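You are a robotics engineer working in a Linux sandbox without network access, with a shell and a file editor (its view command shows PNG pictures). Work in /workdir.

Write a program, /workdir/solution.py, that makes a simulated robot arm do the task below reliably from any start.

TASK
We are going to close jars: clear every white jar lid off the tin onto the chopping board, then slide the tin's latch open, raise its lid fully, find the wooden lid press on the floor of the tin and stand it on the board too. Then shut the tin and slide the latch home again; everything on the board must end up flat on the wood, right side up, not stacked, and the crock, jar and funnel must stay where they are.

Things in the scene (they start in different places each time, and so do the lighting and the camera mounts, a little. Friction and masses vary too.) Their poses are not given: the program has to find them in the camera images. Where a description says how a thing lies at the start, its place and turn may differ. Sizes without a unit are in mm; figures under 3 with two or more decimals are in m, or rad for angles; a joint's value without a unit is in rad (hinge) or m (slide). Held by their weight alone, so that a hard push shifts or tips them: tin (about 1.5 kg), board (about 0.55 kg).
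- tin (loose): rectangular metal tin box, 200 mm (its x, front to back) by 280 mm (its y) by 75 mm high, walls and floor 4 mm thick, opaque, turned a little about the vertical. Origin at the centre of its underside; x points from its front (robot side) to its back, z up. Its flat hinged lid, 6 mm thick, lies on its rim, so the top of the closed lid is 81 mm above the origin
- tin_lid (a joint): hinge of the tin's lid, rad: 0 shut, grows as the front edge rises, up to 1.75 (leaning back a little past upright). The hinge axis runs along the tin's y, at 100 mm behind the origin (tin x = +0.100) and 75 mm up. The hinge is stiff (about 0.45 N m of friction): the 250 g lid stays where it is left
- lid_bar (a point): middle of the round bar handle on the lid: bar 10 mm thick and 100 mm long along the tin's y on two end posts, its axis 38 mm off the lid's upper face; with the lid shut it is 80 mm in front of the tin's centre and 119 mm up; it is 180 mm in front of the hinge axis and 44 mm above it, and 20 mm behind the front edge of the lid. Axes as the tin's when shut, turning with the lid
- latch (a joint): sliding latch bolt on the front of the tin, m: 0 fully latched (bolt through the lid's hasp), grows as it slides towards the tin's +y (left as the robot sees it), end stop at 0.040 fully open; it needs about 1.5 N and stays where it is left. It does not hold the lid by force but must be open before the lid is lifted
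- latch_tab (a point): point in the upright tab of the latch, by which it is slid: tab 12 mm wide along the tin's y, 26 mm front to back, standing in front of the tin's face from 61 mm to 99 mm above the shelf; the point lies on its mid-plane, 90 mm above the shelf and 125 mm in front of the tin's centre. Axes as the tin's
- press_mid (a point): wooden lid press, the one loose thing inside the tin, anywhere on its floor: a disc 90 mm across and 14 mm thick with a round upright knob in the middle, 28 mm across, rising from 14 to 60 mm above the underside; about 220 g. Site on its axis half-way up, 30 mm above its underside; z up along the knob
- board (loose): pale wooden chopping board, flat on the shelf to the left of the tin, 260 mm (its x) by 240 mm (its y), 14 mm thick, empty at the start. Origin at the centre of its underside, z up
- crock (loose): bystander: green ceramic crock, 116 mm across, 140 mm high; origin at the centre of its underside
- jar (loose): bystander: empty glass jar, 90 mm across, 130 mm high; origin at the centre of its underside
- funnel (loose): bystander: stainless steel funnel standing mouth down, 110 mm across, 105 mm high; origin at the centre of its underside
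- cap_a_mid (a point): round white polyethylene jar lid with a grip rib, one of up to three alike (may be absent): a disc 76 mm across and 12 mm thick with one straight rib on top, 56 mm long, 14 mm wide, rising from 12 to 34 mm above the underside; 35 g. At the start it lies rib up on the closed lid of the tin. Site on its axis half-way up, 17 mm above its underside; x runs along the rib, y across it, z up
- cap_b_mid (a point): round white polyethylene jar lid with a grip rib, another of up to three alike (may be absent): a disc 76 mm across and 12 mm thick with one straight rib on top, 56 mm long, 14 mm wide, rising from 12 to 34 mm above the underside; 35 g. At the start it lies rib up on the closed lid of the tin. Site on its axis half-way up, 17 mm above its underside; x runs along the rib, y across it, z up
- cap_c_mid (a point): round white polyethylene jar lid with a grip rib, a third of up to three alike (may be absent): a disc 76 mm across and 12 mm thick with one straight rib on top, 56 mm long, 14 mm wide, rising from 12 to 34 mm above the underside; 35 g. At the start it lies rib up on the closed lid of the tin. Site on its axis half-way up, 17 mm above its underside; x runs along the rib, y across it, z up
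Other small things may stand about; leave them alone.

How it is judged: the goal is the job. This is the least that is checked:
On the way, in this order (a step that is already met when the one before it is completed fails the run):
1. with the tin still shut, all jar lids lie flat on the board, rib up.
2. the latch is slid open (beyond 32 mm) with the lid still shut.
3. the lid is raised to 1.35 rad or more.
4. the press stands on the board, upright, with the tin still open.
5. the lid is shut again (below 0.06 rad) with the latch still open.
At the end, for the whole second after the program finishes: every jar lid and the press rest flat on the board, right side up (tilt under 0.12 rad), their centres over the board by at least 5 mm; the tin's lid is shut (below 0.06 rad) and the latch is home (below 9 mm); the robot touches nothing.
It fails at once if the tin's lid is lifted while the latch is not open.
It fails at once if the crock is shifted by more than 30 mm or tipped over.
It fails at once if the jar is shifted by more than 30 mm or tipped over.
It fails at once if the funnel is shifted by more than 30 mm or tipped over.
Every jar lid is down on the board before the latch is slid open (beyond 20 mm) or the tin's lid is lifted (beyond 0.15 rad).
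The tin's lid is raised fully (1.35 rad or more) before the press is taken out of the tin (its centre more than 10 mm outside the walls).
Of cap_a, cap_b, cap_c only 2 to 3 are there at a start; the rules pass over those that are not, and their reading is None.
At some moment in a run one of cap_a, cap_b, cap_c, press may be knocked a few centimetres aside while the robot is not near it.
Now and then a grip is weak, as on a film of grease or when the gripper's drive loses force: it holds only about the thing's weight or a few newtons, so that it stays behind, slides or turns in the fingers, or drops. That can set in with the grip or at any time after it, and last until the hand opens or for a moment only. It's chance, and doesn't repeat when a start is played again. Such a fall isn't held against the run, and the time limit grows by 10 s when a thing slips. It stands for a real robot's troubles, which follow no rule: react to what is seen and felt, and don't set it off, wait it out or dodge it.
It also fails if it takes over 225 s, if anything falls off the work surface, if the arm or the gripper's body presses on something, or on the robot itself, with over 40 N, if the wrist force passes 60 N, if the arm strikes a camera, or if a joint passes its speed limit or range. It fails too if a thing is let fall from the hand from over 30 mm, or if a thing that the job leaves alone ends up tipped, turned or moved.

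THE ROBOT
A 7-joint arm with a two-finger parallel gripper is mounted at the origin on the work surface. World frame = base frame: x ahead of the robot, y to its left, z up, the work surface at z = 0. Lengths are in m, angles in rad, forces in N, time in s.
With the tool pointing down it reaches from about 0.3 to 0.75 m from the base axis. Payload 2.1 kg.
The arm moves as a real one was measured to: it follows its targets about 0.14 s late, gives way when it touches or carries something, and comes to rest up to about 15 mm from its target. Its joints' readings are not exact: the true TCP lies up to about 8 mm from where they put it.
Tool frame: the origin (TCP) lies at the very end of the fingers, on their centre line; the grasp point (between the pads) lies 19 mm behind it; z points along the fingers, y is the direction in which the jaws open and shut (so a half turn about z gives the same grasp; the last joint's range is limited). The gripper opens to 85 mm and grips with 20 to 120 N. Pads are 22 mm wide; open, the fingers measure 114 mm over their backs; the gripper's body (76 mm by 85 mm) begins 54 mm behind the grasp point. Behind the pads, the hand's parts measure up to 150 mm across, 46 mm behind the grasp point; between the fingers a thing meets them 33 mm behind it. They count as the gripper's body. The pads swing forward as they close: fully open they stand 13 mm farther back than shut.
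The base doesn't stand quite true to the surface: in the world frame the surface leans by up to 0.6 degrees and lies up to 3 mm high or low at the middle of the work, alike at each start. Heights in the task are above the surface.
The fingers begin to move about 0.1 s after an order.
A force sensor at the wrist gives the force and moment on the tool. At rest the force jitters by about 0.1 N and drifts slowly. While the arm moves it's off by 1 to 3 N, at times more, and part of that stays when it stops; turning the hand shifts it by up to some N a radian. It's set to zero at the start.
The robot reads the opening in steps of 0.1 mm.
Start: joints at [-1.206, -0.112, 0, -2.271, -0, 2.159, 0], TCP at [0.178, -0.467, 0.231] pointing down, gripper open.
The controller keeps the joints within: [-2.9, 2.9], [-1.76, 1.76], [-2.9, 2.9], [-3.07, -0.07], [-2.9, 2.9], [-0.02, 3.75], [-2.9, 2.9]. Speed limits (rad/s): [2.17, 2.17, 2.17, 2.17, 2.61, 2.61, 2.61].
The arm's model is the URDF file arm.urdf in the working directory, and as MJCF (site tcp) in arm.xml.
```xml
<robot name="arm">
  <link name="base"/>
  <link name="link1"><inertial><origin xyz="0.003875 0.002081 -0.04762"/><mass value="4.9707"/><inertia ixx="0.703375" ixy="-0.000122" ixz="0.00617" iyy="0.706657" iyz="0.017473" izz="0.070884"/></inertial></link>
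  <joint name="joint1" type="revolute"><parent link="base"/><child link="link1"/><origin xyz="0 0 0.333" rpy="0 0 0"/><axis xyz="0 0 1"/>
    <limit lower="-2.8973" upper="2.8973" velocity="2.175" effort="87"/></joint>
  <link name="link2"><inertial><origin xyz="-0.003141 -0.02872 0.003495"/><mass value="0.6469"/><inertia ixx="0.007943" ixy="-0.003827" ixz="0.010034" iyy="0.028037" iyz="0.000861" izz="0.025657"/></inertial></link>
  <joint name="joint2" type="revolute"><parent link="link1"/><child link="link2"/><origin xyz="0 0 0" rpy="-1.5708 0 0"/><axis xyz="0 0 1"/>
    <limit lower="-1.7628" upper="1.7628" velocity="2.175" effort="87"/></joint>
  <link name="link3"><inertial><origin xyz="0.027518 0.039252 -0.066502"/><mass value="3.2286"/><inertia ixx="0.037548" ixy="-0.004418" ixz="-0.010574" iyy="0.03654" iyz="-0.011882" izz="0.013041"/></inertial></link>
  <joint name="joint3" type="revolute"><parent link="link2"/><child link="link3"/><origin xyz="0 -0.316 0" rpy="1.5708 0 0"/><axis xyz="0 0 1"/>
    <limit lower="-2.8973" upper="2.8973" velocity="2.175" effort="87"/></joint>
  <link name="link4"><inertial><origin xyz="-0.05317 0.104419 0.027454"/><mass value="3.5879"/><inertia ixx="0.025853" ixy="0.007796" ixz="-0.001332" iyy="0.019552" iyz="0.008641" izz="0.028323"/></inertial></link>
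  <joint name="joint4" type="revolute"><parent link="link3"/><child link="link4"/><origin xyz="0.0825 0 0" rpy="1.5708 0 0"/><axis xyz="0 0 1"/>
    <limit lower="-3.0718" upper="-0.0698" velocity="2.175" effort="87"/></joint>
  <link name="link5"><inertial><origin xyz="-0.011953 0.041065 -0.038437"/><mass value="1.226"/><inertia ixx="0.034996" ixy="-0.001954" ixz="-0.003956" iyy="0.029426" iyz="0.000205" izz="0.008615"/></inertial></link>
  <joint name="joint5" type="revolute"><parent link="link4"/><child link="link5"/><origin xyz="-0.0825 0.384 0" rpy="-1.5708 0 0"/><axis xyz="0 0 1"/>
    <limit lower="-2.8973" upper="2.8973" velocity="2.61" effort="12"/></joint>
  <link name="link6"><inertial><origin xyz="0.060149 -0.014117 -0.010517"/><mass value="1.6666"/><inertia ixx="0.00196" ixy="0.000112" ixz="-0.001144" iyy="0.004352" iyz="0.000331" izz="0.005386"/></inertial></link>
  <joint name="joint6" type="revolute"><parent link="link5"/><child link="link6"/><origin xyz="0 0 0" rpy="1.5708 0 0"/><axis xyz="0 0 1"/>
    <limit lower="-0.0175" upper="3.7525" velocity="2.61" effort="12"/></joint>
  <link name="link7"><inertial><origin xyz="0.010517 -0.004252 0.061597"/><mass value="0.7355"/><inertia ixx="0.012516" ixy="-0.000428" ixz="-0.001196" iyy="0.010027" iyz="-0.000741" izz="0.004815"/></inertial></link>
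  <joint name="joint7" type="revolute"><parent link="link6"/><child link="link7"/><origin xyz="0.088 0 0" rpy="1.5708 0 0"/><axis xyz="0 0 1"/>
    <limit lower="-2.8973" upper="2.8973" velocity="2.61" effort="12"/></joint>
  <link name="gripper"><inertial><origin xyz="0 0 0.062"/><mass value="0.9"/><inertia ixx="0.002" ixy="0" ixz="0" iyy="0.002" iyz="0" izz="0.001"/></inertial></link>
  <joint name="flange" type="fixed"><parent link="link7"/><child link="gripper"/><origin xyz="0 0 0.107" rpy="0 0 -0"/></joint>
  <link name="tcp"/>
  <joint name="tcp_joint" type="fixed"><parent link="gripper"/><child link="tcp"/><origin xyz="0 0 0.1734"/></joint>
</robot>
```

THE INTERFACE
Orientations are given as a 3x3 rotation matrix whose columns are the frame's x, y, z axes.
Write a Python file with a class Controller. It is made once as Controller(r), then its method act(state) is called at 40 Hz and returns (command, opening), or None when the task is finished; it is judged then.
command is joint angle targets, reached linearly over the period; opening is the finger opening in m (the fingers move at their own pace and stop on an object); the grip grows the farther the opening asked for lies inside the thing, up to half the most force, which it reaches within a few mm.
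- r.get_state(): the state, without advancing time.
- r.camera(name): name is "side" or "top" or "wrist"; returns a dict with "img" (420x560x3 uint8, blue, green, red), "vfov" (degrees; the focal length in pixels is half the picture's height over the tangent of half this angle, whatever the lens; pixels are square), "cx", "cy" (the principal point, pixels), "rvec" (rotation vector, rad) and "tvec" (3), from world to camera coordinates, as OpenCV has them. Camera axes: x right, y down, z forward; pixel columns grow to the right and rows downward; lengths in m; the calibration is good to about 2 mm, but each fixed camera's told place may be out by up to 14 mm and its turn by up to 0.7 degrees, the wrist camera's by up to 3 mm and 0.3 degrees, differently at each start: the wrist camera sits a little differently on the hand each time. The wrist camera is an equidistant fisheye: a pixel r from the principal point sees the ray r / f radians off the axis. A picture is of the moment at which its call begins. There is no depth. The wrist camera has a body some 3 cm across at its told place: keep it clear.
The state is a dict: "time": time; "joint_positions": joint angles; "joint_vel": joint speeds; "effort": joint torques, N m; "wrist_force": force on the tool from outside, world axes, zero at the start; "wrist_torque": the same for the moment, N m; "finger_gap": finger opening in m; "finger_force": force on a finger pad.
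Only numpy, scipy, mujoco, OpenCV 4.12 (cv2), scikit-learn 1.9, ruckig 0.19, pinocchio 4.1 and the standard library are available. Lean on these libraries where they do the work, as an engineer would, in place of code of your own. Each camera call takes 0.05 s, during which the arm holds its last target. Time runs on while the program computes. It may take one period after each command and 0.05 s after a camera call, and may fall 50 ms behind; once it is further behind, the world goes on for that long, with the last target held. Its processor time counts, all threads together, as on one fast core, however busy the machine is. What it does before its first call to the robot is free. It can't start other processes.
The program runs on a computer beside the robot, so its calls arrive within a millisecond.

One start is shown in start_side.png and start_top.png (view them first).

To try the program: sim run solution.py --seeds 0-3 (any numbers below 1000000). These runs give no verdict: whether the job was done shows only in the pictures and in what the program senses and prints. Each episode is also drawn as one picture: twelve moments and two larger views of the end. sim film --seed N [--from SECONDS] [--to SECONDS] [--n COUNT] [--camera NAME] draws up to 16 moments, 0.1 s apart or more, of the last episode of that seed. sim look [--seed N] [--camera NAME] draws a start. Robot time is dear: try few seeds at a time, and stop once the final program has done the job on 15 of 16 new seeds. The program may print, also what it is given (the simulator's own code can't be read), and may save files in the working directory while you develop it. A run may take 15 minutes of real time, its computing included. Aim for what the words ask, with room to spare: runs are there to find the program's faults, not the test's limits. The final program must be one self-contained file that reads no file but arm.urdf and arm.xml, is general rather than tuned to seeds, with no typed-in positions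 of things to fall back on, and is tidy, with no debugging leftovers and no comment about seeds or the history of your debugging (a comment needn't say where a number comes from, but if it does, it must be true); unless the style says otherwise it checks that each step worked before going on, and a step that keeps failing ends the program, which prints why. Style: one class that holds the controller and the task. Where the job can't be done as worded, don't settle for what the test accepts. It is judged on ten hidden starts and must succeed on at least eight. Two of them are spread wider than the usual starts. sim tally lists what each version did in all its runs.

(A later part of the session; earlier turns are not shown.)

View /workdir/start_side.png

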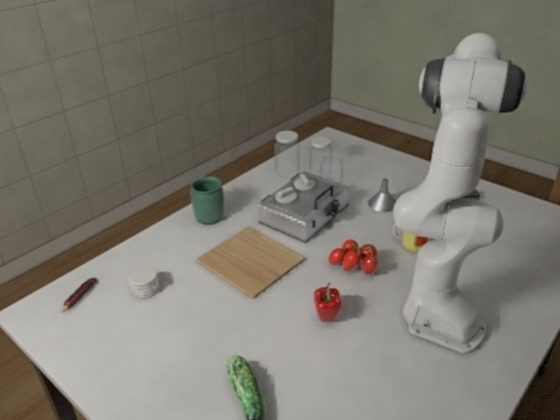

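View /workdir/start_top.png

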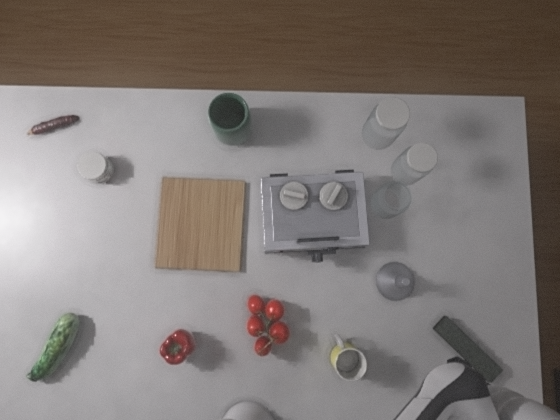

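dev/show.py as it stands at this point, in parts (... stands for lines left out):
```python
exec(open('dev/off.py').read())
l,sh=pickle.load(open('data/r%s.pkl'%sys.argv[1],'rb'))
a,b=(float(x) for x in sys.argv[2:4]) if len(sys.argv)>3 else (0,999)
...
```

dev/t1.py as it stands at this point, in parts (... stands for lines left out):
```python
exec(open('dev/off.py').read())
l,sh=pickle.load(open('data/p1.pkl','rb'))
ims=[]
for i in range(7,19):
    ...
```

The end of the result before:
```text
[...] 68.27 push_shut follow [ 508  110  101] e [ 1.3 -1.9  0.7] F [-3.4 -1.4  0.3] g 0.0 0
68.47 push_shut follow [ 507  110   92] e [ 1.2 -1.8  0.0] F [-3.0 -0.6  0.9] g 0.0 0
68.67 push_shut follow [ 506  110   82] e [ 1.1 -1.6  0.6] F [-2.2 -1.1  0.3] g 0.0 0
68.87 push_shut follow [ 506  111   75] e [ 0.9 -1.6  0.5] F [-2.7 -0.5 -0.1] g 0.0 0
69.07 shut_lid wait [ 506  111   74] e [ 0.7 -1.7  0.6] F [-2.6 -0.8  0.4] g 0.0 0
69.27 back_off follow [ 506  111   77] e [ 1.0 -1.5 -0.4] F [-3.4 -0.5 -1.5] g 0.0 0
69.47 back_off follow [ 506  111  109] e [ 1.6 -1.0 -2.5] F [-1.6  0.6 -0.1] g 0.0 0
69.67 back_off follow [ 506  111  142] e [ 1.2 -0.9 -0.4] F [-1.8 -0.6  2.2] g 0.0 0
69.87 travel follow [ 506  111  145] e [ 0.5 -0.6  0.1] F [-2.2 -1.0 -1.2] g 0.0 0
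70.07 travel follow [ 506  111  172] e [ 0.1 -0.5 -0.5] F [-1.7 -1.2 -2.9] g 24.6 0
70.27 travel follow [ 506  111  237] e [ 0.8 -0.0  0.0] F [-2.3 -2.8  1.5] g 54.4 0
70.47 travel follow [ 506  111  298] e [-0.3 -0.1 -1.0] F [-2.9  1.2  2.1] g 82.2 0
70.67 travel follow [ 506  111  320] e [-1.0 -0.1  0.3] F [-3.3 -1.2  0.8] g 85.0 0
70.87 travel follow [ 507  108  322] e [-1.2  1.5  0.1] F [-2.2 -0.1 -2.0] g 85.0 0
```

```bash
cd /workdir; cat > dev/t3.py <<'E'
exec(open('dev/off.py').read())
l,sh=pickle.load(open('data/p1.pkl','rb'))
v=view(sh[4]);C.tin=np.array([.562,-.004,0,-.11]);C.measure_tin(v);print(C.tin)
def face(c,x,res=.0004):
    v=view(c);Z,Y=np.meshgrid(np.arange(.11,-.02,-res),np.arange(-.16,.16,res),indexing='ij')
    uv=C.project(v,C.place(C.tin,np.stack([0*Y+x,Y,Z],-1))).astype(np.float32);im=cv2.remap(c['img'],uv,None,cv2.INTER_CUBIC)
    for z in np.arange(0,.11,.01): cv2.line(im,(0,int((.11-z)/res)),(15,int((.11-z)/res)),(0,0,255))
    for y in np.arange(-.14,.15,.01): cv2.line(im,(int((y+.16)/res),0),(int((y+.16)/res),16 if abs(y)<1e-6 else 8),(0,0,255))
    return im
def top(c,z,res=.0004):
    v=view(c);X,Y=np.meshgrid(np.arange(-.16,-.03,res),np.arange(-.16,.16,res),indexing='ij')
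    uv=C.project(v,C.place(C.tin,np.stack([X,Y,0*Y+z],-1))).astype(np.float32);im=cv2.remap(c['img'],uv,None,cv2.INTER_CUBIC)[:325]
    for x in np.arange(-.15,-.04,.01): cv2.line(im,(0,int((x+.16)/res)),(15,int((x+.16)/res)),(0,0,255))
    for y in np.arange(-.14,.15,.01): cv2.line(im,(int((y+.16)/res),0),(int((y+.16)/res),16 if abs(y)<1e-6 else 8),(0,0,255))
    return im
sheet([i[:325,:800] for i in [face(sh[6],-.1),face(sh[6],-.115),top(sh[4],.062),top(sh[5],.062),top(sh[7],.062),top(sh[8],.062)]],2)
E
python3 dev/t3.py
```

View /workdir/m.png

```text
[ 0.5615 -0.003   0.0024 -0.1094]
```

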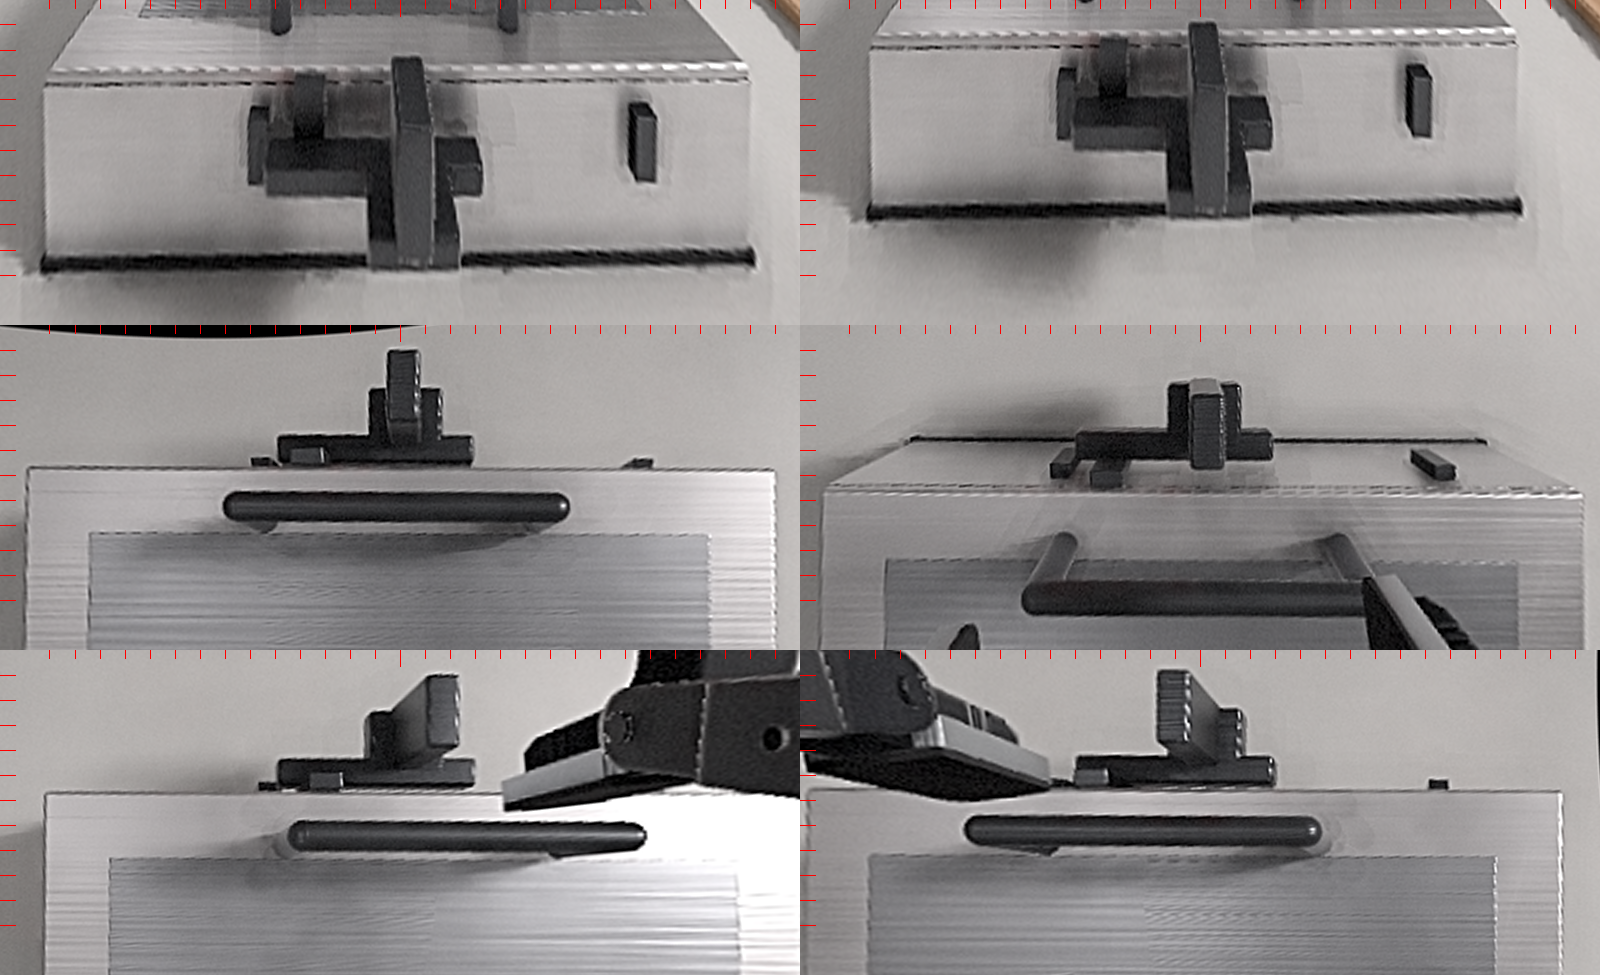

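```bash
cd /workdir; python3 - <<'E'
s=open('solution.py').read()
s=s[:s.index("    def fit(self")]
s=s.replace("""HANDOVER_ANGLE = 0.95
FULL_ANGLE = 1.72
""","""FULL_ANGLE = 1.70
LEAST_ANGLE = 1.42
""")
s=s.replace("""LID_TOP = 0.081
""","""FLOOR_TOP = 0.004
LID_TOP = 0.081
LID_THICKNESS = 0.006
""")
s=s.replace("""        self.cap_count = 2
""","""        self.latch = 0.0
        self.lid = 0.0
        self.expected = {CAP.name: 2, PRESS.name: 0}
""")
s=s.replace('''    def placed(self, frame, outline):
        outline = outline @ self.turn("z", frame[3]).T
''','''    def placed(self, frame, outline):
        """An outline in the world. Two more numbers in the frame tip it about its x and y."""
        axes = self.turn("z", frame[3])
        if len(frame) > 4:
            axes = axes @ cv2.Rodrigues(np.r_[frame[4:], 0.0])[0]
        outline = outline @ axes.T
''')
s=s.replace("from scipy.spatial.transform import Rotation\n","")
s=s.replace('''    def servo(self''','''    def reachable(self, pose):
        """Whether the arm takes a pose with room to spare at the elbow."""
        try:
            return -2.98 < self.inverse(pose, self.joints)[3] < -0.95
        except RuntimeError:
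            return False

    def servo(self''')
s+='''    def fit(self, view, image, outline, frame, spread, either_way=False):
        """Pull an outline onto the image's edges; its frame and the share of it that was found."""
        guess, spread = frame, np.asarray(spread)
        for reach in (6, 4, 2.5):
            offsets = np.arange(-reach, reach + 0.1, 0.25)
            pixels, across, slope = self.slopes(view, image, self.placed(frame, outline), offsets)
            slope = np.where(np.reshape(either_way, (-1, 1)), np.abs(slope), slope)
            edges = pixels + offsets[slope.argmax(1)][:, None] * across
            seen = self.visible(view, pixels)
            weight = np.clip(slope.max(1) / 0.03, 0, 1) * seen

            def misses(trial):
                return ((self.project(view, self.placed(trial, outline)[:, 0]) - edges) * across).sum(1)

            frame = least_squares(lambda trial: np.r_[weight * misses(trial), (trial - guess) / spread],
                                  frame, loss="cauchy", f_scale=reach / 4, x_scale=spread, max_nfev=12).x
        found = (np.abs(misses(frame)) < 1.2) & (weight > 0.4)
        return frame, found.sum() / max(seen.sum(), 0.6 * len(seen))

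    def scan(self, view, outlines, either_way=False):
        """How well each of several outlines lies on edges of the image."""
        scores = []
        for outline in outlines:
            pixels, _, slope = self.slopes(view, view.light, outline, np.arange(-3, 3.1, 1.0))
            slope = np.where(np.reshape(either_way, (-1, 1)), np.abs(slope), slope)[:, 2:5].max(1)
            scores.append(np.mean(slope / (np.abs(slope) + 0.05) * self.visible(view, pixels)))
        return np.array(scores)

    # ------------------------------------------------------------------ finding things

    def bar_outline(self):
        return self.rectangle(BAR, (BAR_WIDTH / 2, 0.052), 1)

    def hinge_outline(self):
        return np.vstack([self.rectangle([0.103, y, 0.078], (0.004, 0.025), 1) for y in (-0.09, 0.09)])

    def latch_outline(self):
        """The block under the latch's tab, and its bolt."""
        return np.vstack([self.rectangle([-0.122, self.latch, 0.062], (0.014, 0.014), 1),
                          self.rectangle([-0.110, self.latch - 0.011, 0.058], (0.006, 0.039), 1)])

    def survey(self):
        """Rough frames of the tin, by its dark fittings, and of the board, from the top camera."""
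        view = self.photo("top")
        middle = np.array([0.5, 0.05, 0.0])
        fittings = np.vstack([self.bar_outline(), self.hinge_outline(), self.latch_outline()])
        self.tin, tin_score = self.search(view, view.light, fittings, middle, 0.42, 0.003,
                                          np.arange(-0.6, 0.61, 0.04), 0.08)[0]
        self.board, board_score = self.search(view, view.wood, self.rectangle(BOARD_TOP * UP, BOARD_HALF, -1),
                                              middle, 0.5, 0.005, np.arange(-0.76, 0.77, 0.04))[0]
        if tin_score < 0.3 or board_score < 0.4:
            raise RuntimeError("the top camera does not show the tin and the board")

    def measure_tin(self, view):
        """Update the frame of the shut tin; whether it was seen well."""
        bar = self.bar_outline()
        frame, _ = self.search(view, view.light, np.vstack([bar, self.hinge_outline()]), self.tin[:3], 0.04,
                               0.002, self.tin[3] + np.arange(-0.08, 0.09, 0.02), 0.08)[0]
        outline = np.vstack([bar, self.rectangle(LID_TOP * UP, PANEL_HALF, 1),
                             self.rectangle(LID_TOP * UP, TIN_HALF, 1)])
        frame, share = self.fit(view, view.light, outline, frame, [0.01, 0.01, 0.01, 0.05],
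                                np.arange(len(outline)) >= len(bar))
        if share > 0.3:
            self.tin = frame
        return share > 0.3

    def track_tin(self, view):
        """Update the tin's frame from its latch and dark foot, which show at any angle of the lid."""
        outline = np.vstack([self.latch_outline(), self.rectangle([-0.1005, 0, 0.002], (0.0017, 0.14), 1)])
        frame, _ = self.search(view, view.light, outline, self.tin[:3], 0.05, 0.002,
                               self.tin[3] + np.arange(-0.16, 0.17, 0.02), 0.08)[0]
        frame, share = self.fit(view, view.light, outline, frame, [0.003, 0.003, 1e-5, 0.02])
        if share > 0.4:
            self.tin = frame

    def measure_board(self, view):
        """Update the frame of the board; whether it was seen well."""
        outline = self.rectangle(BOARD_TOP * UP, BOARD_HALF, -1)
        frame, _ = self.search(view, view.wood, outline, self.board[:3], 0.04, 0.004,
                               self.board[3] + np.arange(-0.08, 0.09, 0.02))[0]
        frame, share = self.fit(view, view.wood, outline, frame, [0.01, 0.01, 0.01, 0.05])
        if share > 0.4:
            self.board = frame
        return share > 0.4

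    def latch_position(self, view):
        """Where the latch's tab stands along the tin's y, from the sides of the block under it."""
        block = np.vstack([self.line([-0.134, side * 0.014, 0.062], [-0.118, side * 0.014, 0.062], [0, side, 0])
                           for side in (-1, 1)])
        positions = np.arange(-0.01, 0.055, 0.0005)
        frames = [np.r_[self.place(self.tin, [0, y, 0]), self.tin[3]] for y in positions]
        scores = gaussian_filter1d(self.scan(view, [self.placed(frame, block) for frame in frames]), 2)
        return positions[scores.argmax()]

    def lid_angle(self, view):
        """The angle at which the lid's bar and outer edges best match the image."""
        edges = self.rectangle(LID_TOP * UP, TIN_HALF, 1)
        edges = edges[edges[:, 0, 0] < 0.05][::2]
        outline = np.vstack([edges, self.bar_outline()])
        angles = np.arange(-0.05, 1.82, 0.01)
        outlines = []
        for angle in angles:
            swung = outline @ self.turn("y", angle).T
            swung[:, 0] = self.on_lid(outline[:, 0], angle)
            outlines.append(self.placed(self.tin, swung))
        scores = self.scan(view, outlines, np.arange(len(outline)) < len(edges))
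        return angles[gaussian_filter1d(scores, 1).argmax()]

    def rib(self, view, frame):
        """Direction of a jar lid's rib, and how much it stands out from the other directions."""
        angles = np.radians(np.arange(-90, 90, 2.0))
        across, along = np.meshgrid(np.linspace(-0.014, 0.014, 29), np.linspace(-0.02, 0.02, 21), indexing="ij")
        patch = np.stack([along, across, np.full_like(along, CAP.height - 0.004)], -1)
        points = np.array([self.place(np.r_[frame[:3], angle], patch) for angle in angles])
        values = self.sample(cv2.GaussianBlur(view.light, (0, 0), 0.8), self.project(view, points))
        stripes = np.abs(np.median(np.diff(values, axis=1), axis=2)).sum(1)
        stripes = gaussian_filter1d(stripes, 1.5, mode="wrap")
        return angles[stripes.argmax()], stripes.max() / np.median(stripes)

    def find(self, view, kind, centre, reach):
        """The things of a kind that stand about level with `centre` and within reach of it."""
        image = view.light if kind is CAP else view.wood
        found = []
        for start, score in self.search(view, image, self.disc(kind, view.eye - centre), centre, reach, 0.002):
            if score < 0.3:
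                break
            outline = self.disc(kind, view.eye - start[:3])
            frame, share = self.fit(view, image, outline, start, [0.01] * 4)
            if 0.4 < share < 0.8:
                leaning, leaning_share = self.fit(view, image, outline, np.r_[frame, 0, 0], [0.01] * 4 + [0.2] * 2)
                if leaning_share > share + 0.15:
                    frame, share = leaning[:4], leaning_share
            if share < 0.6 or any(np.linalg.norm((frame - other.frame)[:2]) < 0.02 for other in found):
                continue
            colour = np.median(self.sample(view.wood, self.project(view, self.placed(frame, 0.7 * outline)[:, 0])))
            if kind is CAP:
                frame[3], clarity = self.rib(view, frame)
                if clarity < 2.5 or colour > 0.3:
                    continue
            elif not 0.3 < colour < 1.3:
                continue
            found.append(SimpleNamespace(kind=kind, frame=frame))
        return found

    def look(self, pose):
        self.opening = OPEN
        yield from self.travel(pose, 0.19 if self.lid < 0.2 else ABOVE_LID)
        yield from self.wait(0.3)
        return self.photo("wrist")

    def look_at(self, name, measure):
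        """Take a view from above the tin or the board, from another spot if it is not seen well."""
        for shift in (0.0, 0.03, -0.03):
            height = LOOK_HEIGHT if self.lid < 0.2 else ABOVE_LID
            view = yield from self.look(self.over(getattr(self, name), [0.025, shift, height]))
            if measure(view):
                return view
        raise RuntimeError(f"the wrist camera does not show the {name}")

    def look_at_lid(self):
        view = yield from self.look(self.over(self.tin, [-0.13, 0.04, 0.36], 0.35, np.pi / 2))
        self.track_tin(view)
        self.lid = self.lid_angle(view)

    def look_on_board(self):
        view = yield from self.look_at("board", self.measure_board)
        things = [thing for kind in (CAP, PRESS) if self.expected[kind.name]
                  for thing in self.find(view, kind, self.place(self.board, BOARD_TOP * UP), 0.17)]
        return [thing for thing in things if self.board_margin(thing) > -thing.kind.radius]

    def look_on_tin(self):
        view = yield from self.look_at("tin", self.measure_tin)
        things = self.find(view, CAP, self.place(self.tin, LID_TOP * UP), 0.16)
        return [thing for thing in things if (abs(self.local(self.tin, thing.frame[:3])[:2]) < TIN_HALF).all()]

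    def look_in_tin(self):
        view = yield from self.look(self.over(self.tin, [-0.015, 0.0, ABOVE_LID]))
        things = self.find(view, PRESS, self.place(self.tin, FLOOR_TOP * UP), 0.12)
        return [thing for thing in things if (abs(self.local(self.tin, thing.frame[:3])[:2]) < TIN_HALF).all()]

    def look_for_stray(self, kind, known):
        """Search the table where a thing was lost, and around the tin, for one that is not yet known."""
        spots = [] if self.lost_at is None else [self.lost_at]
        spots += list(self.place(self.tin, [[0, 0.2, 0], [-0.15, 0, 0], [0, -0.19, 0]]))
        for spot in spots:
            distance, heading = min(np.hypot(*spot[:2]), 0.68), np.arctan2(spot[1], spot[0])
            view = yield from self.look([distance * np.cos(heading), distance * np.sin(heading), ABOVE_LID,
                                         heading, 0.0, 0.0])
            for thing in self.find(view, kind, np.r_[spot[:2], self.board[2] + 0.004], 0.15):
                if all(np.linalg.norm((thing.frame - other.frame)[:2]) > 0.025 for other in known):
                    return [thing]
        return []

    # ------------------------------------------------------------------ loose things

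    def board_margin(self, thing):
        """How far inside the board's edges a thing's centre lies."""
        return (BOARD_HALF - abs(self.local(self.board, thing.frame[:3])[:2])).min()

    def settled(self, thing, things):
        """Whether a thing lies on the wood, well inside the edges, and does not ride on another."""
        def rides_on(other):
            gap = np.linalg.norm((thing.frame - other.frame)[:2]) - thing.kind.radius - other.kind.radius
            return gap < -0.003 and thing.frame[2] > other.frame[2]

        return (self.board_margin(thing) > 0.018 and thing.frame[2] - self.board[2] < BOARD_TOP + 0.009
                and not any(rides_on(other) for other in things))

    def free_spot(self, kind, others):
        """A point of the board that is clear of the other things and near the next free slot."""
        taken = [self.local(self.board, other.frame[:3])[:2] for other in others]
        slots = list(SLOTS if kind is CAP else SLOTS[::-1])
        for point in taken[:len(slots) - 1]:
            slots.pop(int(np.argmin(np.linalg.norm(slots - point, axis=1))))
        spots = np.mgrid[-0.09:0.091:0.004, -0.08:0.081:0.004].reshape(2, -1).T
        world = self.place(self.board, np.c_[spots, np.full(len(spots), BOARD_TOP)])
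        distance = np.hypot(*world[:, :2].T)
        cost = np.linalg.norm(spots - slots[0], axis=1) + 10 * abs(distance - np.clip(distance, 0.42, 0.73))
        for other, point in zip(others, taken):
            gap = np.linalg.norm(spots - point, axis=1) - kind.radius - other.kind.radius
            cost += 5 * np.maximum(0, 0.022 - gap) + 100 * np.maximum(0, 0.008 - gap)
        return world[cost.argmin()]

    def grasp_for(self, thing):
        """Hand pose that grips a thing by its rib or knob, and the width gripped."""
        frame = thing.frame
        x, y, z = self.local(self.tin, frame[:3])
        if thing.kind is PRESS:
            hasp = self.on_lid([-TIN_HALF[0], 0, 0.045], self.lid)[0]
            under_lid = self.lid > 1 and abs(y) < TIN_HALF[1] + 0.09
            tilt = np.clip(np.arctan2(x + 0.1 - hasp, 0.23), 0, 0.42) if under_lid else 0.0
            return np.r_[frame[:3] + 0.039 * UP, self.tin[3], tilt, 0.0], PRESS.width

        def room(rib_direction):
            hand = self.place(np.r_[frame[:3], rib_direction], np.mgrid[-0.02:0.03:0.04, -0.07:0.08:0.035, 0:1]
                              .reshape(3, -1).T)
            return (abs(self.local(self.tin, hand)[:, :2]) - TIN_HALF).max(1).min()

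        # Low down beside the tin, the hand may only fit if it grips the rib by its ends.
        endways = z < 0.04 and room(frame[3]) < min(0.0, room(frame[3] + np.pi / 2))
        heading = np.arctan2(frame[1], frame[0])
        spin = (frame[3] + endways * np.pi / 2 - heading + np.pi / 2) % np.pi - np.pi / 2
        return np.r_[frame[:3] + 0.018 * UP, heading, 0.0, spin], RIB_LENGTH if endways else CAP.width

    def pick(self, thing):
        """Look at a thing once more from close by and grip it; the grip's height on it, or None."""
        grasp, width = self.grasp_for(thing)
        slack = 0.026 if width == CAP.width else 0.018
        self.opening = width + slack
        hover = self.withdrawn(grasp, max(0.085, 0.17 - grasp[2]))
        yield from self.travel(hover, hover[2] if self.lid < 0.2 else ABOVE_LID)
        yield from self.wait(0.25)
        seen = self.find(self.photo("wrist"), thing.kind, thing.frame[:3], 0.05)
        seen = [other for other in seen if np.linalg.norm((other.frame - thing.frame)[:2]) < 0.055]
        if not seen:
            return None
        thing = min(seen, key=lambda other: np.linalg.norm((other.frame - thing.frame)[:2]))
        grasp, width = self.grasp_for(thing)
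        self.opening = width + slack
        grasp[5] = hover[5] + (grasp[5] - hover[5] + np.pi / 2) % np.pi - np.pi / 2
        yield from self.move(self.withdrawn(grasp, 0.045))
        if (yield from self.seize(grasp, width)):
            return self.pose[2] - thing.frame[2]
        yield from self.let_go(width + slack, 0.06)
        return None

    def transfer(self, thing, spot):
        """Carry a thing to a point of the board. Whether it got there is for the next look to tell."""
        grip_height = yield from self.pick(thing)
        if grip_height is None:
            print(f"The {thing.kind.name} was not gripped.")
            return
        width = self.state["finger_gap"]
        carry = CARRY_CLEARANCE + grip_height
        attitude = [np.arctan2(spot[1], spot[0]), 0.0, 0.0] if thing.kind is CAP else self.pose[3:]
        down = np.r_[spot + grip_height * UP, attitude]
        lifted = self.withdrawn(self.pose, (carry - self.pose[2]) / np.cos(self.pose[4]))
        self.lost_at = None

        def note_loss():
            if self.lost_at is None and self.state["finger_gap"] < width - 0.006:
                self.lost_at = self.tip()

        self.yielding = False
        for pose in (lifted, np.r_[spot[:2], carry, attitude], down + np.r_[0.022 * UP, 0, 0, 0]):
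            yield from self.move(pose, 0.25, note_loss)
            if self.state["finger_gap"] < 0.003:
                print(f"The {thing.kind.name} slipped out of the fingers.")
                return
        yield from self.wait(0.15)
        self.yielding = True
        yield from self.move(down - np.r_[0.004 * UP, 0, 0, 0], 0.035, self.resisted(5, -UP))
        yield from self.wait(0.1)
        yield from self.let_go(width + 0.024, 0.0)

    def gather(self, look_at_source=None):
        """Move things to the board until all that are expected lie well on it and the source is empty."""
        for _ in range(4 + 2 * ATTEMPTS):
            things = yield from self.look_on_board()
            if look_at_source is not None and not any(thing.kind is PRESS for thing in things):
                things += yield from look_at_source()
            missing = None
            for kind in (CAP, PRESS):
                count = sum(thing.kind is kind for thing in things)
                self.expected[kind.name] = max(self.expected[kind.name], min(count, 3 if kind is CAP else 1))
                if count < self.expected[kind.name]:
                    missing = kind
            if missing is not None:
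                things += yield from self.look_for_stray(missing, things)
            loose = [thing for thing in things if not self.settled(thing, things)]
            if loose:
                thing = max(loose, key=lambda thing: thing.frame[1])
                others = [other for other in things if other is not thing and self.board_margin(other) > -0.04]
                yield from self.transfer(thing, self.free_spot(thing.kind, others))
            elif missing is None:
                return
        raise RuntimeError(f"a {missing.name} cannot be found upright" if missing is not None
                           else "the things could not all be set flat on the board")

    # ------------------------------------------------------------------ latch and lid

    def slide_latch(self, goal):
        """Slide the latch against the end stop at `goal`, until the camera shows it there."""
        for attempt in range(ATTEMPTS + 1):
            view = yield from self.look_at("tin", self.measure_tin)
            self.latch = self.latch_position(view)
            print("latch", self.latch, self.tin)
            if abs(self.latch - goal) < 0.004:
                return
            if attempt == ATTEMPTS:
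                raise RuntimeError("the latch does not slide all the way")
            grasp = self.over(self.tin, TAB + [0, self.latch, -0.007])
            self.opening = 0.04
            yield from self.move(self.withdrawn(grasp, 0.045))
            if (yield from self.seize(grasp, TAB_WIDTH)):
                # Bearing down on the tab keeps the tin from sliding on the table.
                yield from self.move(self.withdrawn(grasp, -0.005))
                way = np.sign(goal - self.latch)
                yield from self.move(self.over(self.tin, TAB + [0, goal + way * 0.005, -0.012]), 0.03,
                                     self.resisted(6, self.turn("z", self.tin[3]) @ [0, way, 0]))
                yield from self.wait(0.15)
                yield from self.move(np.r_[self.tip(), self.pose[3:]])
            yield from self.let_go(0.04, 0.06)

    def on_lid(self, points, angle):
        """Where points of the shut lid are, in the tin's frame, with the lid at an angle."""
        return HINGE + (np.asarray(points) - HINGE) @ self.turn("y", angle).T

    def at_bar(self, angle):
        """Grip on the bar, turning with the lid. The farther the tin, the more the hand leans out."""
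        tilt = np.interp(np.hypot(*self.tin[:2]), [0.5, 0.7], [0.25, 0.7]) - angle
        point = self.on_lid(BAR, angle) + self.turn("y", -tilt) @ [0, 0, -0.015]
        return self.over(self.tin, point, tilt, np.pi / 2)

    def at_edge(self, angle):
        """Grip on the lid's free edge, beside the bar on the side nearer the robot, in line with the lid."""
        side = np.copysign(0.09, self.local(self.tin, np.zeros(3))[1])
        point = self.on_lid([0.022 - TIN_HALF[0], side, LID_TOP - LID_THICKNESS / 2], angle)
        return self.over(self.tin, point, np.pi / 2 - angle, np.pi / 2)

    def handover_angle(self):
        """Below this angle the lid is swung by its bar, above it by its edge."""
        return np.interp(np.hypot(*self.tin[:2]), [0.5, 0.7], [1.0, 0.8])

    def swing(self, grip, width, goal):
        """Swing the lid to an angle. The hand turns with it: a mere push would shove the tin along."""
        start = self.lid
        self.opening = width + 0.028
        approach = self.withdrawn(grip(start), 0.05)
        yield from self.move(np.r_[approach[:2], max(approach[2], min(self.pose[2], approach[2] + 0.03)), approach[3:]])
        yield from self.move(approach)
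        if (yield from self.seize(grip(start), width)):
            held, jammed = self.state["finger_gap"], self.resisted(22)
            if (yield from self.follow(lambda s: grip(start + s * (goal - start)), 0.07,
                                       lambda: jammed() or abs(self.state["finger_gap"] - held) > 0.004)):
                print("The grip on the tin's lid did not hold.")
            yield from self.wait(0.15)
        yield from self.let_go(width + 0.022, 0.05)
        self.lid = max(start, goal)
        yield from self.look_at_lid()
        print("lid", self.lid, self.tin)

    def raise_lid(self):
        for _ in range(2 + ATTEMPTS):
            full = next((angle for angle in np.arange(FULL_ANGLE, LEAST_ANGLE, -0.02)
                         if self.reachable(self.at_edge(angle))), None)
            if full is None:
                raise RuntimeError("the tin stands too far off to open its lid fully")
            if self.lid < self.handover_angle() - 0.1:
                yield from self.swing(self.at_bar, BAR_WIDTH, self.handover_angle())
            else:
                yield from self.swing(self.at_edge, LID_THICKNESS, full)
            if self.lid > max(LEAST_ANGLE, full - 0.1):
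                return
        raise RuntimeError("the lid does not open fully")

    def shut_lid(self):
        yield from self.look_at_lid()
        for _ in range(2 + ATTEMPTS):
            if self.lid > self.handover_angle() + 0.08:
                yield from self.swing(self.at_edge, LID_THICKNESS, self.handover_angle() - 0.05)
            else:
                yield from self.swing(self.at_bar, BAR_WIDTH, -0.03)
            if self.lid < 0.035:
                return
        raise RuntimeError("the lid does not shut")

    # ------------------------------------------------------------------ the job

    def run(self):
        self.joints = np.array(self.state["joint_positions"], float)
        position, axes = self.forward(self.joints)
        self.pose = np.r_[position, np.arctan2(axes[1, 0], axes[0, 0]), 0.0, 0.0]
        try:
            self.survey()
            yield from self.gather(self.look_on_tin)
            yield from self.slide_latch(LATCH_TRAVEL)
            yield from self.raise_lid()
            self.expected[PRESS.name] = 1
            yield from self.gather(self.look_in_tin)
            yield from self.shut_lid()
            yield from self.slide_latch(0.0)
            yield from self.gather()
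            print("Done.")
        except RuntimeError as reason:
            print(f"Stopped: {reason}.")
'''
a=s.index("    def back_off");b=s.index("    def resisted")
s=s[:a]+s[b:]
s=s.replace('''    # ------------------------------------------------------------------ images
''','''    def seize(self, pose, width):
        """Move in gently and close the fingers; whether they hold something of this width."""
        blocked = yield from self.move(pose, 0.07, self.resisted(9))
        self.yielding = True
        return not blocked and abs((yield from self.jaws(0.0)) - width + 0.001) < 0.004

    def let_go(self, opening, distance):
        yield from self.jaws(opening)
        self.yielding = False
        if distance:
            yield from self.move(self.withdrawn(self.pose, distance))

    # ------------------------------------------------------------------ images
''')
s=s.replace('''    # ------------------------------------------------------------------ motion
''','''    def hand_axes(self, pose):
        return self.turn("z", pose[3]) @ self.turn("y", -pose[4]) @ self.turn("z", pose[5]) @ np.diag([1, -1, -1])

    def withdrawn(self, pose, distance):
        """A hand pose moved back along the fingers."""
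        return np.r_[pose[:3] - distance * self.hand_axes(pose)[:, 2], pose[3:]]

    # ------------------------------------------------------------------ motion
''')
s=s.replace('''        wanted = (self.turn("z", pose[3]) @ self.turn("y", -pose[4])
                  @ self.turn("z", pose[5]) @ np.diag([1.0, -1, -1]))
''','''        wanted = self.hand_axes(pose)
''')
s=s.replace("PRESS = Simple","RIB_LENGTH = 0.056\nPRESS = Simple")
open('solution.py','w').write(s)
E
cat > dev/reach.py <<'E'
exec(open('dev/off.py').read())
q0=np.array([0,-.112,0,-2.271,0,2.159,0])
for x in (.48,.52,.56,.62,.66,.69):
  for y,yaw in ((.05,.2),(0,-.2),(-.24,.2),(-.24,-.2)):
    C.tin=np.array([x,y,0,yaw]);C.joints=C.inverse(C.over(C.tin,[-0.13,0.04,0.36],.35,np.pi/2),q0);h=C.handover_angle()
    full=next((a for a in np.arange(FULL_ANGLE,LEAST_ANGLE,-.02) if C.reachable(C.at_edge(a))),0)
    out=[]
    for p in (C.at_bar(-.03),C.withdrawn(C.at_bar(0),.05),C.at_bar(h+.08),C.withdrawn(C.at_bar(h+.08),.05),C.at_edge(h-.1),C.withdrawn(C.at_edge(h-.1),.05),C.withdrawn(C.at_edge(full+.01),.05),C.over(C.tin,[.025,0,.27])):
        try: q=C.inverse(p,C.joints);out.append('%.2f/%.1f'%(q[3],q[6]))
        except RuntimeError: out.append('   XXX    ')
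    print(x,y,yaw,'full %.2f'%full,*out)
E
python3 dev/reach.py
```

```text
0.48 0.05 0.2 full 1.70 -2.94/-1.8 -2.92/-1.8 -1.02/-1.6    XXX     -2.91/-0.8 -3.01/-1.2 -1.52/-1.5 -2.19/-0.1
0.48 0 -0.2 full 1.70 -2.93/-1.0 -2.92/-1.2 -1.07/-1.4    XXX     -3.00/-1.5    XXX     -1.57/-1.6 -2.20/0.2
0.48 -0.24 0.2 full 1.70    XXX     -2.65/-2.8 -1.18/-2.0 -0.74/-2.1    XXX        XXX     -1.58/-1.9 -2.01/-0.6
0.48 -0.24 -0.2 full 1.70 -2.76/-2.5 -2.80/-2.2 -0.84/-1.8    XXX        XXX     -2.93/-2.1 -1.30/-1.6 -2.00/-0.3
0.52 0.05 0.2 full 1.70 -2.84/-1.9 -2.85/-1.8 -0.77/-1.7    XXX     -2.73/-0.4 -2.93/-1.2 -1.29/-1.5 -2.05/-0.1
0.52 0 -0.2 full 1.70 -2.82/-0.9 -2.84/-1.1 -0.82/-1.4    XXX     -2.85/-0.9 -2.97/-1.4 -1.36/-1.6 -2.06/0.2
0.52 -0.24 0.2 full 1.70    XXX        XXX     -1.11/-2.0 -0.59/-2.1    XXX        XXX     -1.37/-1.9 -1.88/-0.6
0.52 -0.24 -0.2 full 1.70 -2.64/-2.8 -2.76/-2.3 -0.80/-1.8    XXX        XXX     -2.79/-2.5 -1.00/-1.6 -1.86/-0.2
0.56 0.05 0.2 full 1.70 -2.72/-2.4 -2.80/-1.9 -0.73/-1.7    XXX     -2.45/0.4 -2.84/-1.0 -0.99/-1.5 -1.90/-0.1
0.56 0 -0.2 full 1.70 -2.70/-0.5 -2.79/-1.0 -0.78/-1.4    XXX     -2.46/0.5 -2.89/-1.2 -1.08/-1.5 -1.91/0.2
0.56 -0.24 0.2 full 1.70    XXX        XXX     -1.06/-2.1 -0.61/-2.1    XXX        XXX     -1.10/-1.9 -1.72/-0.6
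0.56 -0.24 -0.2 full 1.68    XXX     -2.67/-2.5 -0.79/-1.7    XXX        XXX        XXX        XXX     -1.70/-0.2
0.62 0.05 0.2 full 1.64    XXX     -2.66/-2.5 -0.76/-1.7    XXX     -2.66/-1.7 -2.76/-1.8 -0.53/-1.5 -1.64/-0.1
0.62 0 -0.2 full 1.66 -2.44/0.1 -2.64/-0.5 -0.79/-1.4    XXX     -2.27/0.9 -2.44/0.5    XXX     -1.65/0.2
0.62 -0.24 0.2 full 1.66    XXX        XXX     -1.00/-2.1 -0.46/-2.1    XXX        XXX     -0.64/-1.9 -1.44/-0.5
0.62 -0.24 -0.2 full 1.56    XXX        XXX     -0.83/-1.7    XXX        XXX        XXX     -0.68/-1.6 -1.42/-0.2
0.66 0.05 0.2 full 1.56    XXX        XXX     -0.82/-1.7    XXX     -2.57/-1.6 -2.69/-1.6 -0.64/-1.6 -1.44/-0.1
0.66 0 -0.2 full 1.58 -2.29/0.5 -2.47/-0.0 -0.83/-1.4    XXX     -2.18/1.0 -2.31/0.8 -0.57/-1.5 -1.45/0.2
0.66 -0.24 0.2 full 1.56    XXX        XXX     -0.96/-2.1 -0.44/-2.1    XXX        XXX     -0.76/-1.9 -1.20/-0.5
0.66 -0.24 -0.2 full 1.48    XXX        XXX     -0.85/-1.7    XXX     -2.47/-1.5 -2.60/-1.5 -0.77/-1.6 -1.18/-0.1
0.69 0.05 0.2 full 1.50    XXX        XXX     -0.86/-1.7    XXX     -2.50/-1.6 -2.62/-1.6 -0.72/-1.6 -1.25/-0.1
0.69 0 -0.2 full 1.52 -2.19/0.7 -2.35/0.3 -0.87/-1.4    XXX     -2.11/1.1 -2.24/0.9 -0.67/-1.5 -1.27/0.2
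0.69 -0.24 0.2 full 1.50    XXX        XXX        XXX        XXX        XXX        XXX     -0.77/-2.0 -0.95/-0.5
0.69 -0.24 -0.2 full 1.42    XXX        XXX        XXX        XXX     -2.37/-1.5 -2.51/-1.5 -0.82/-1.6 -0.91/-0.1
```

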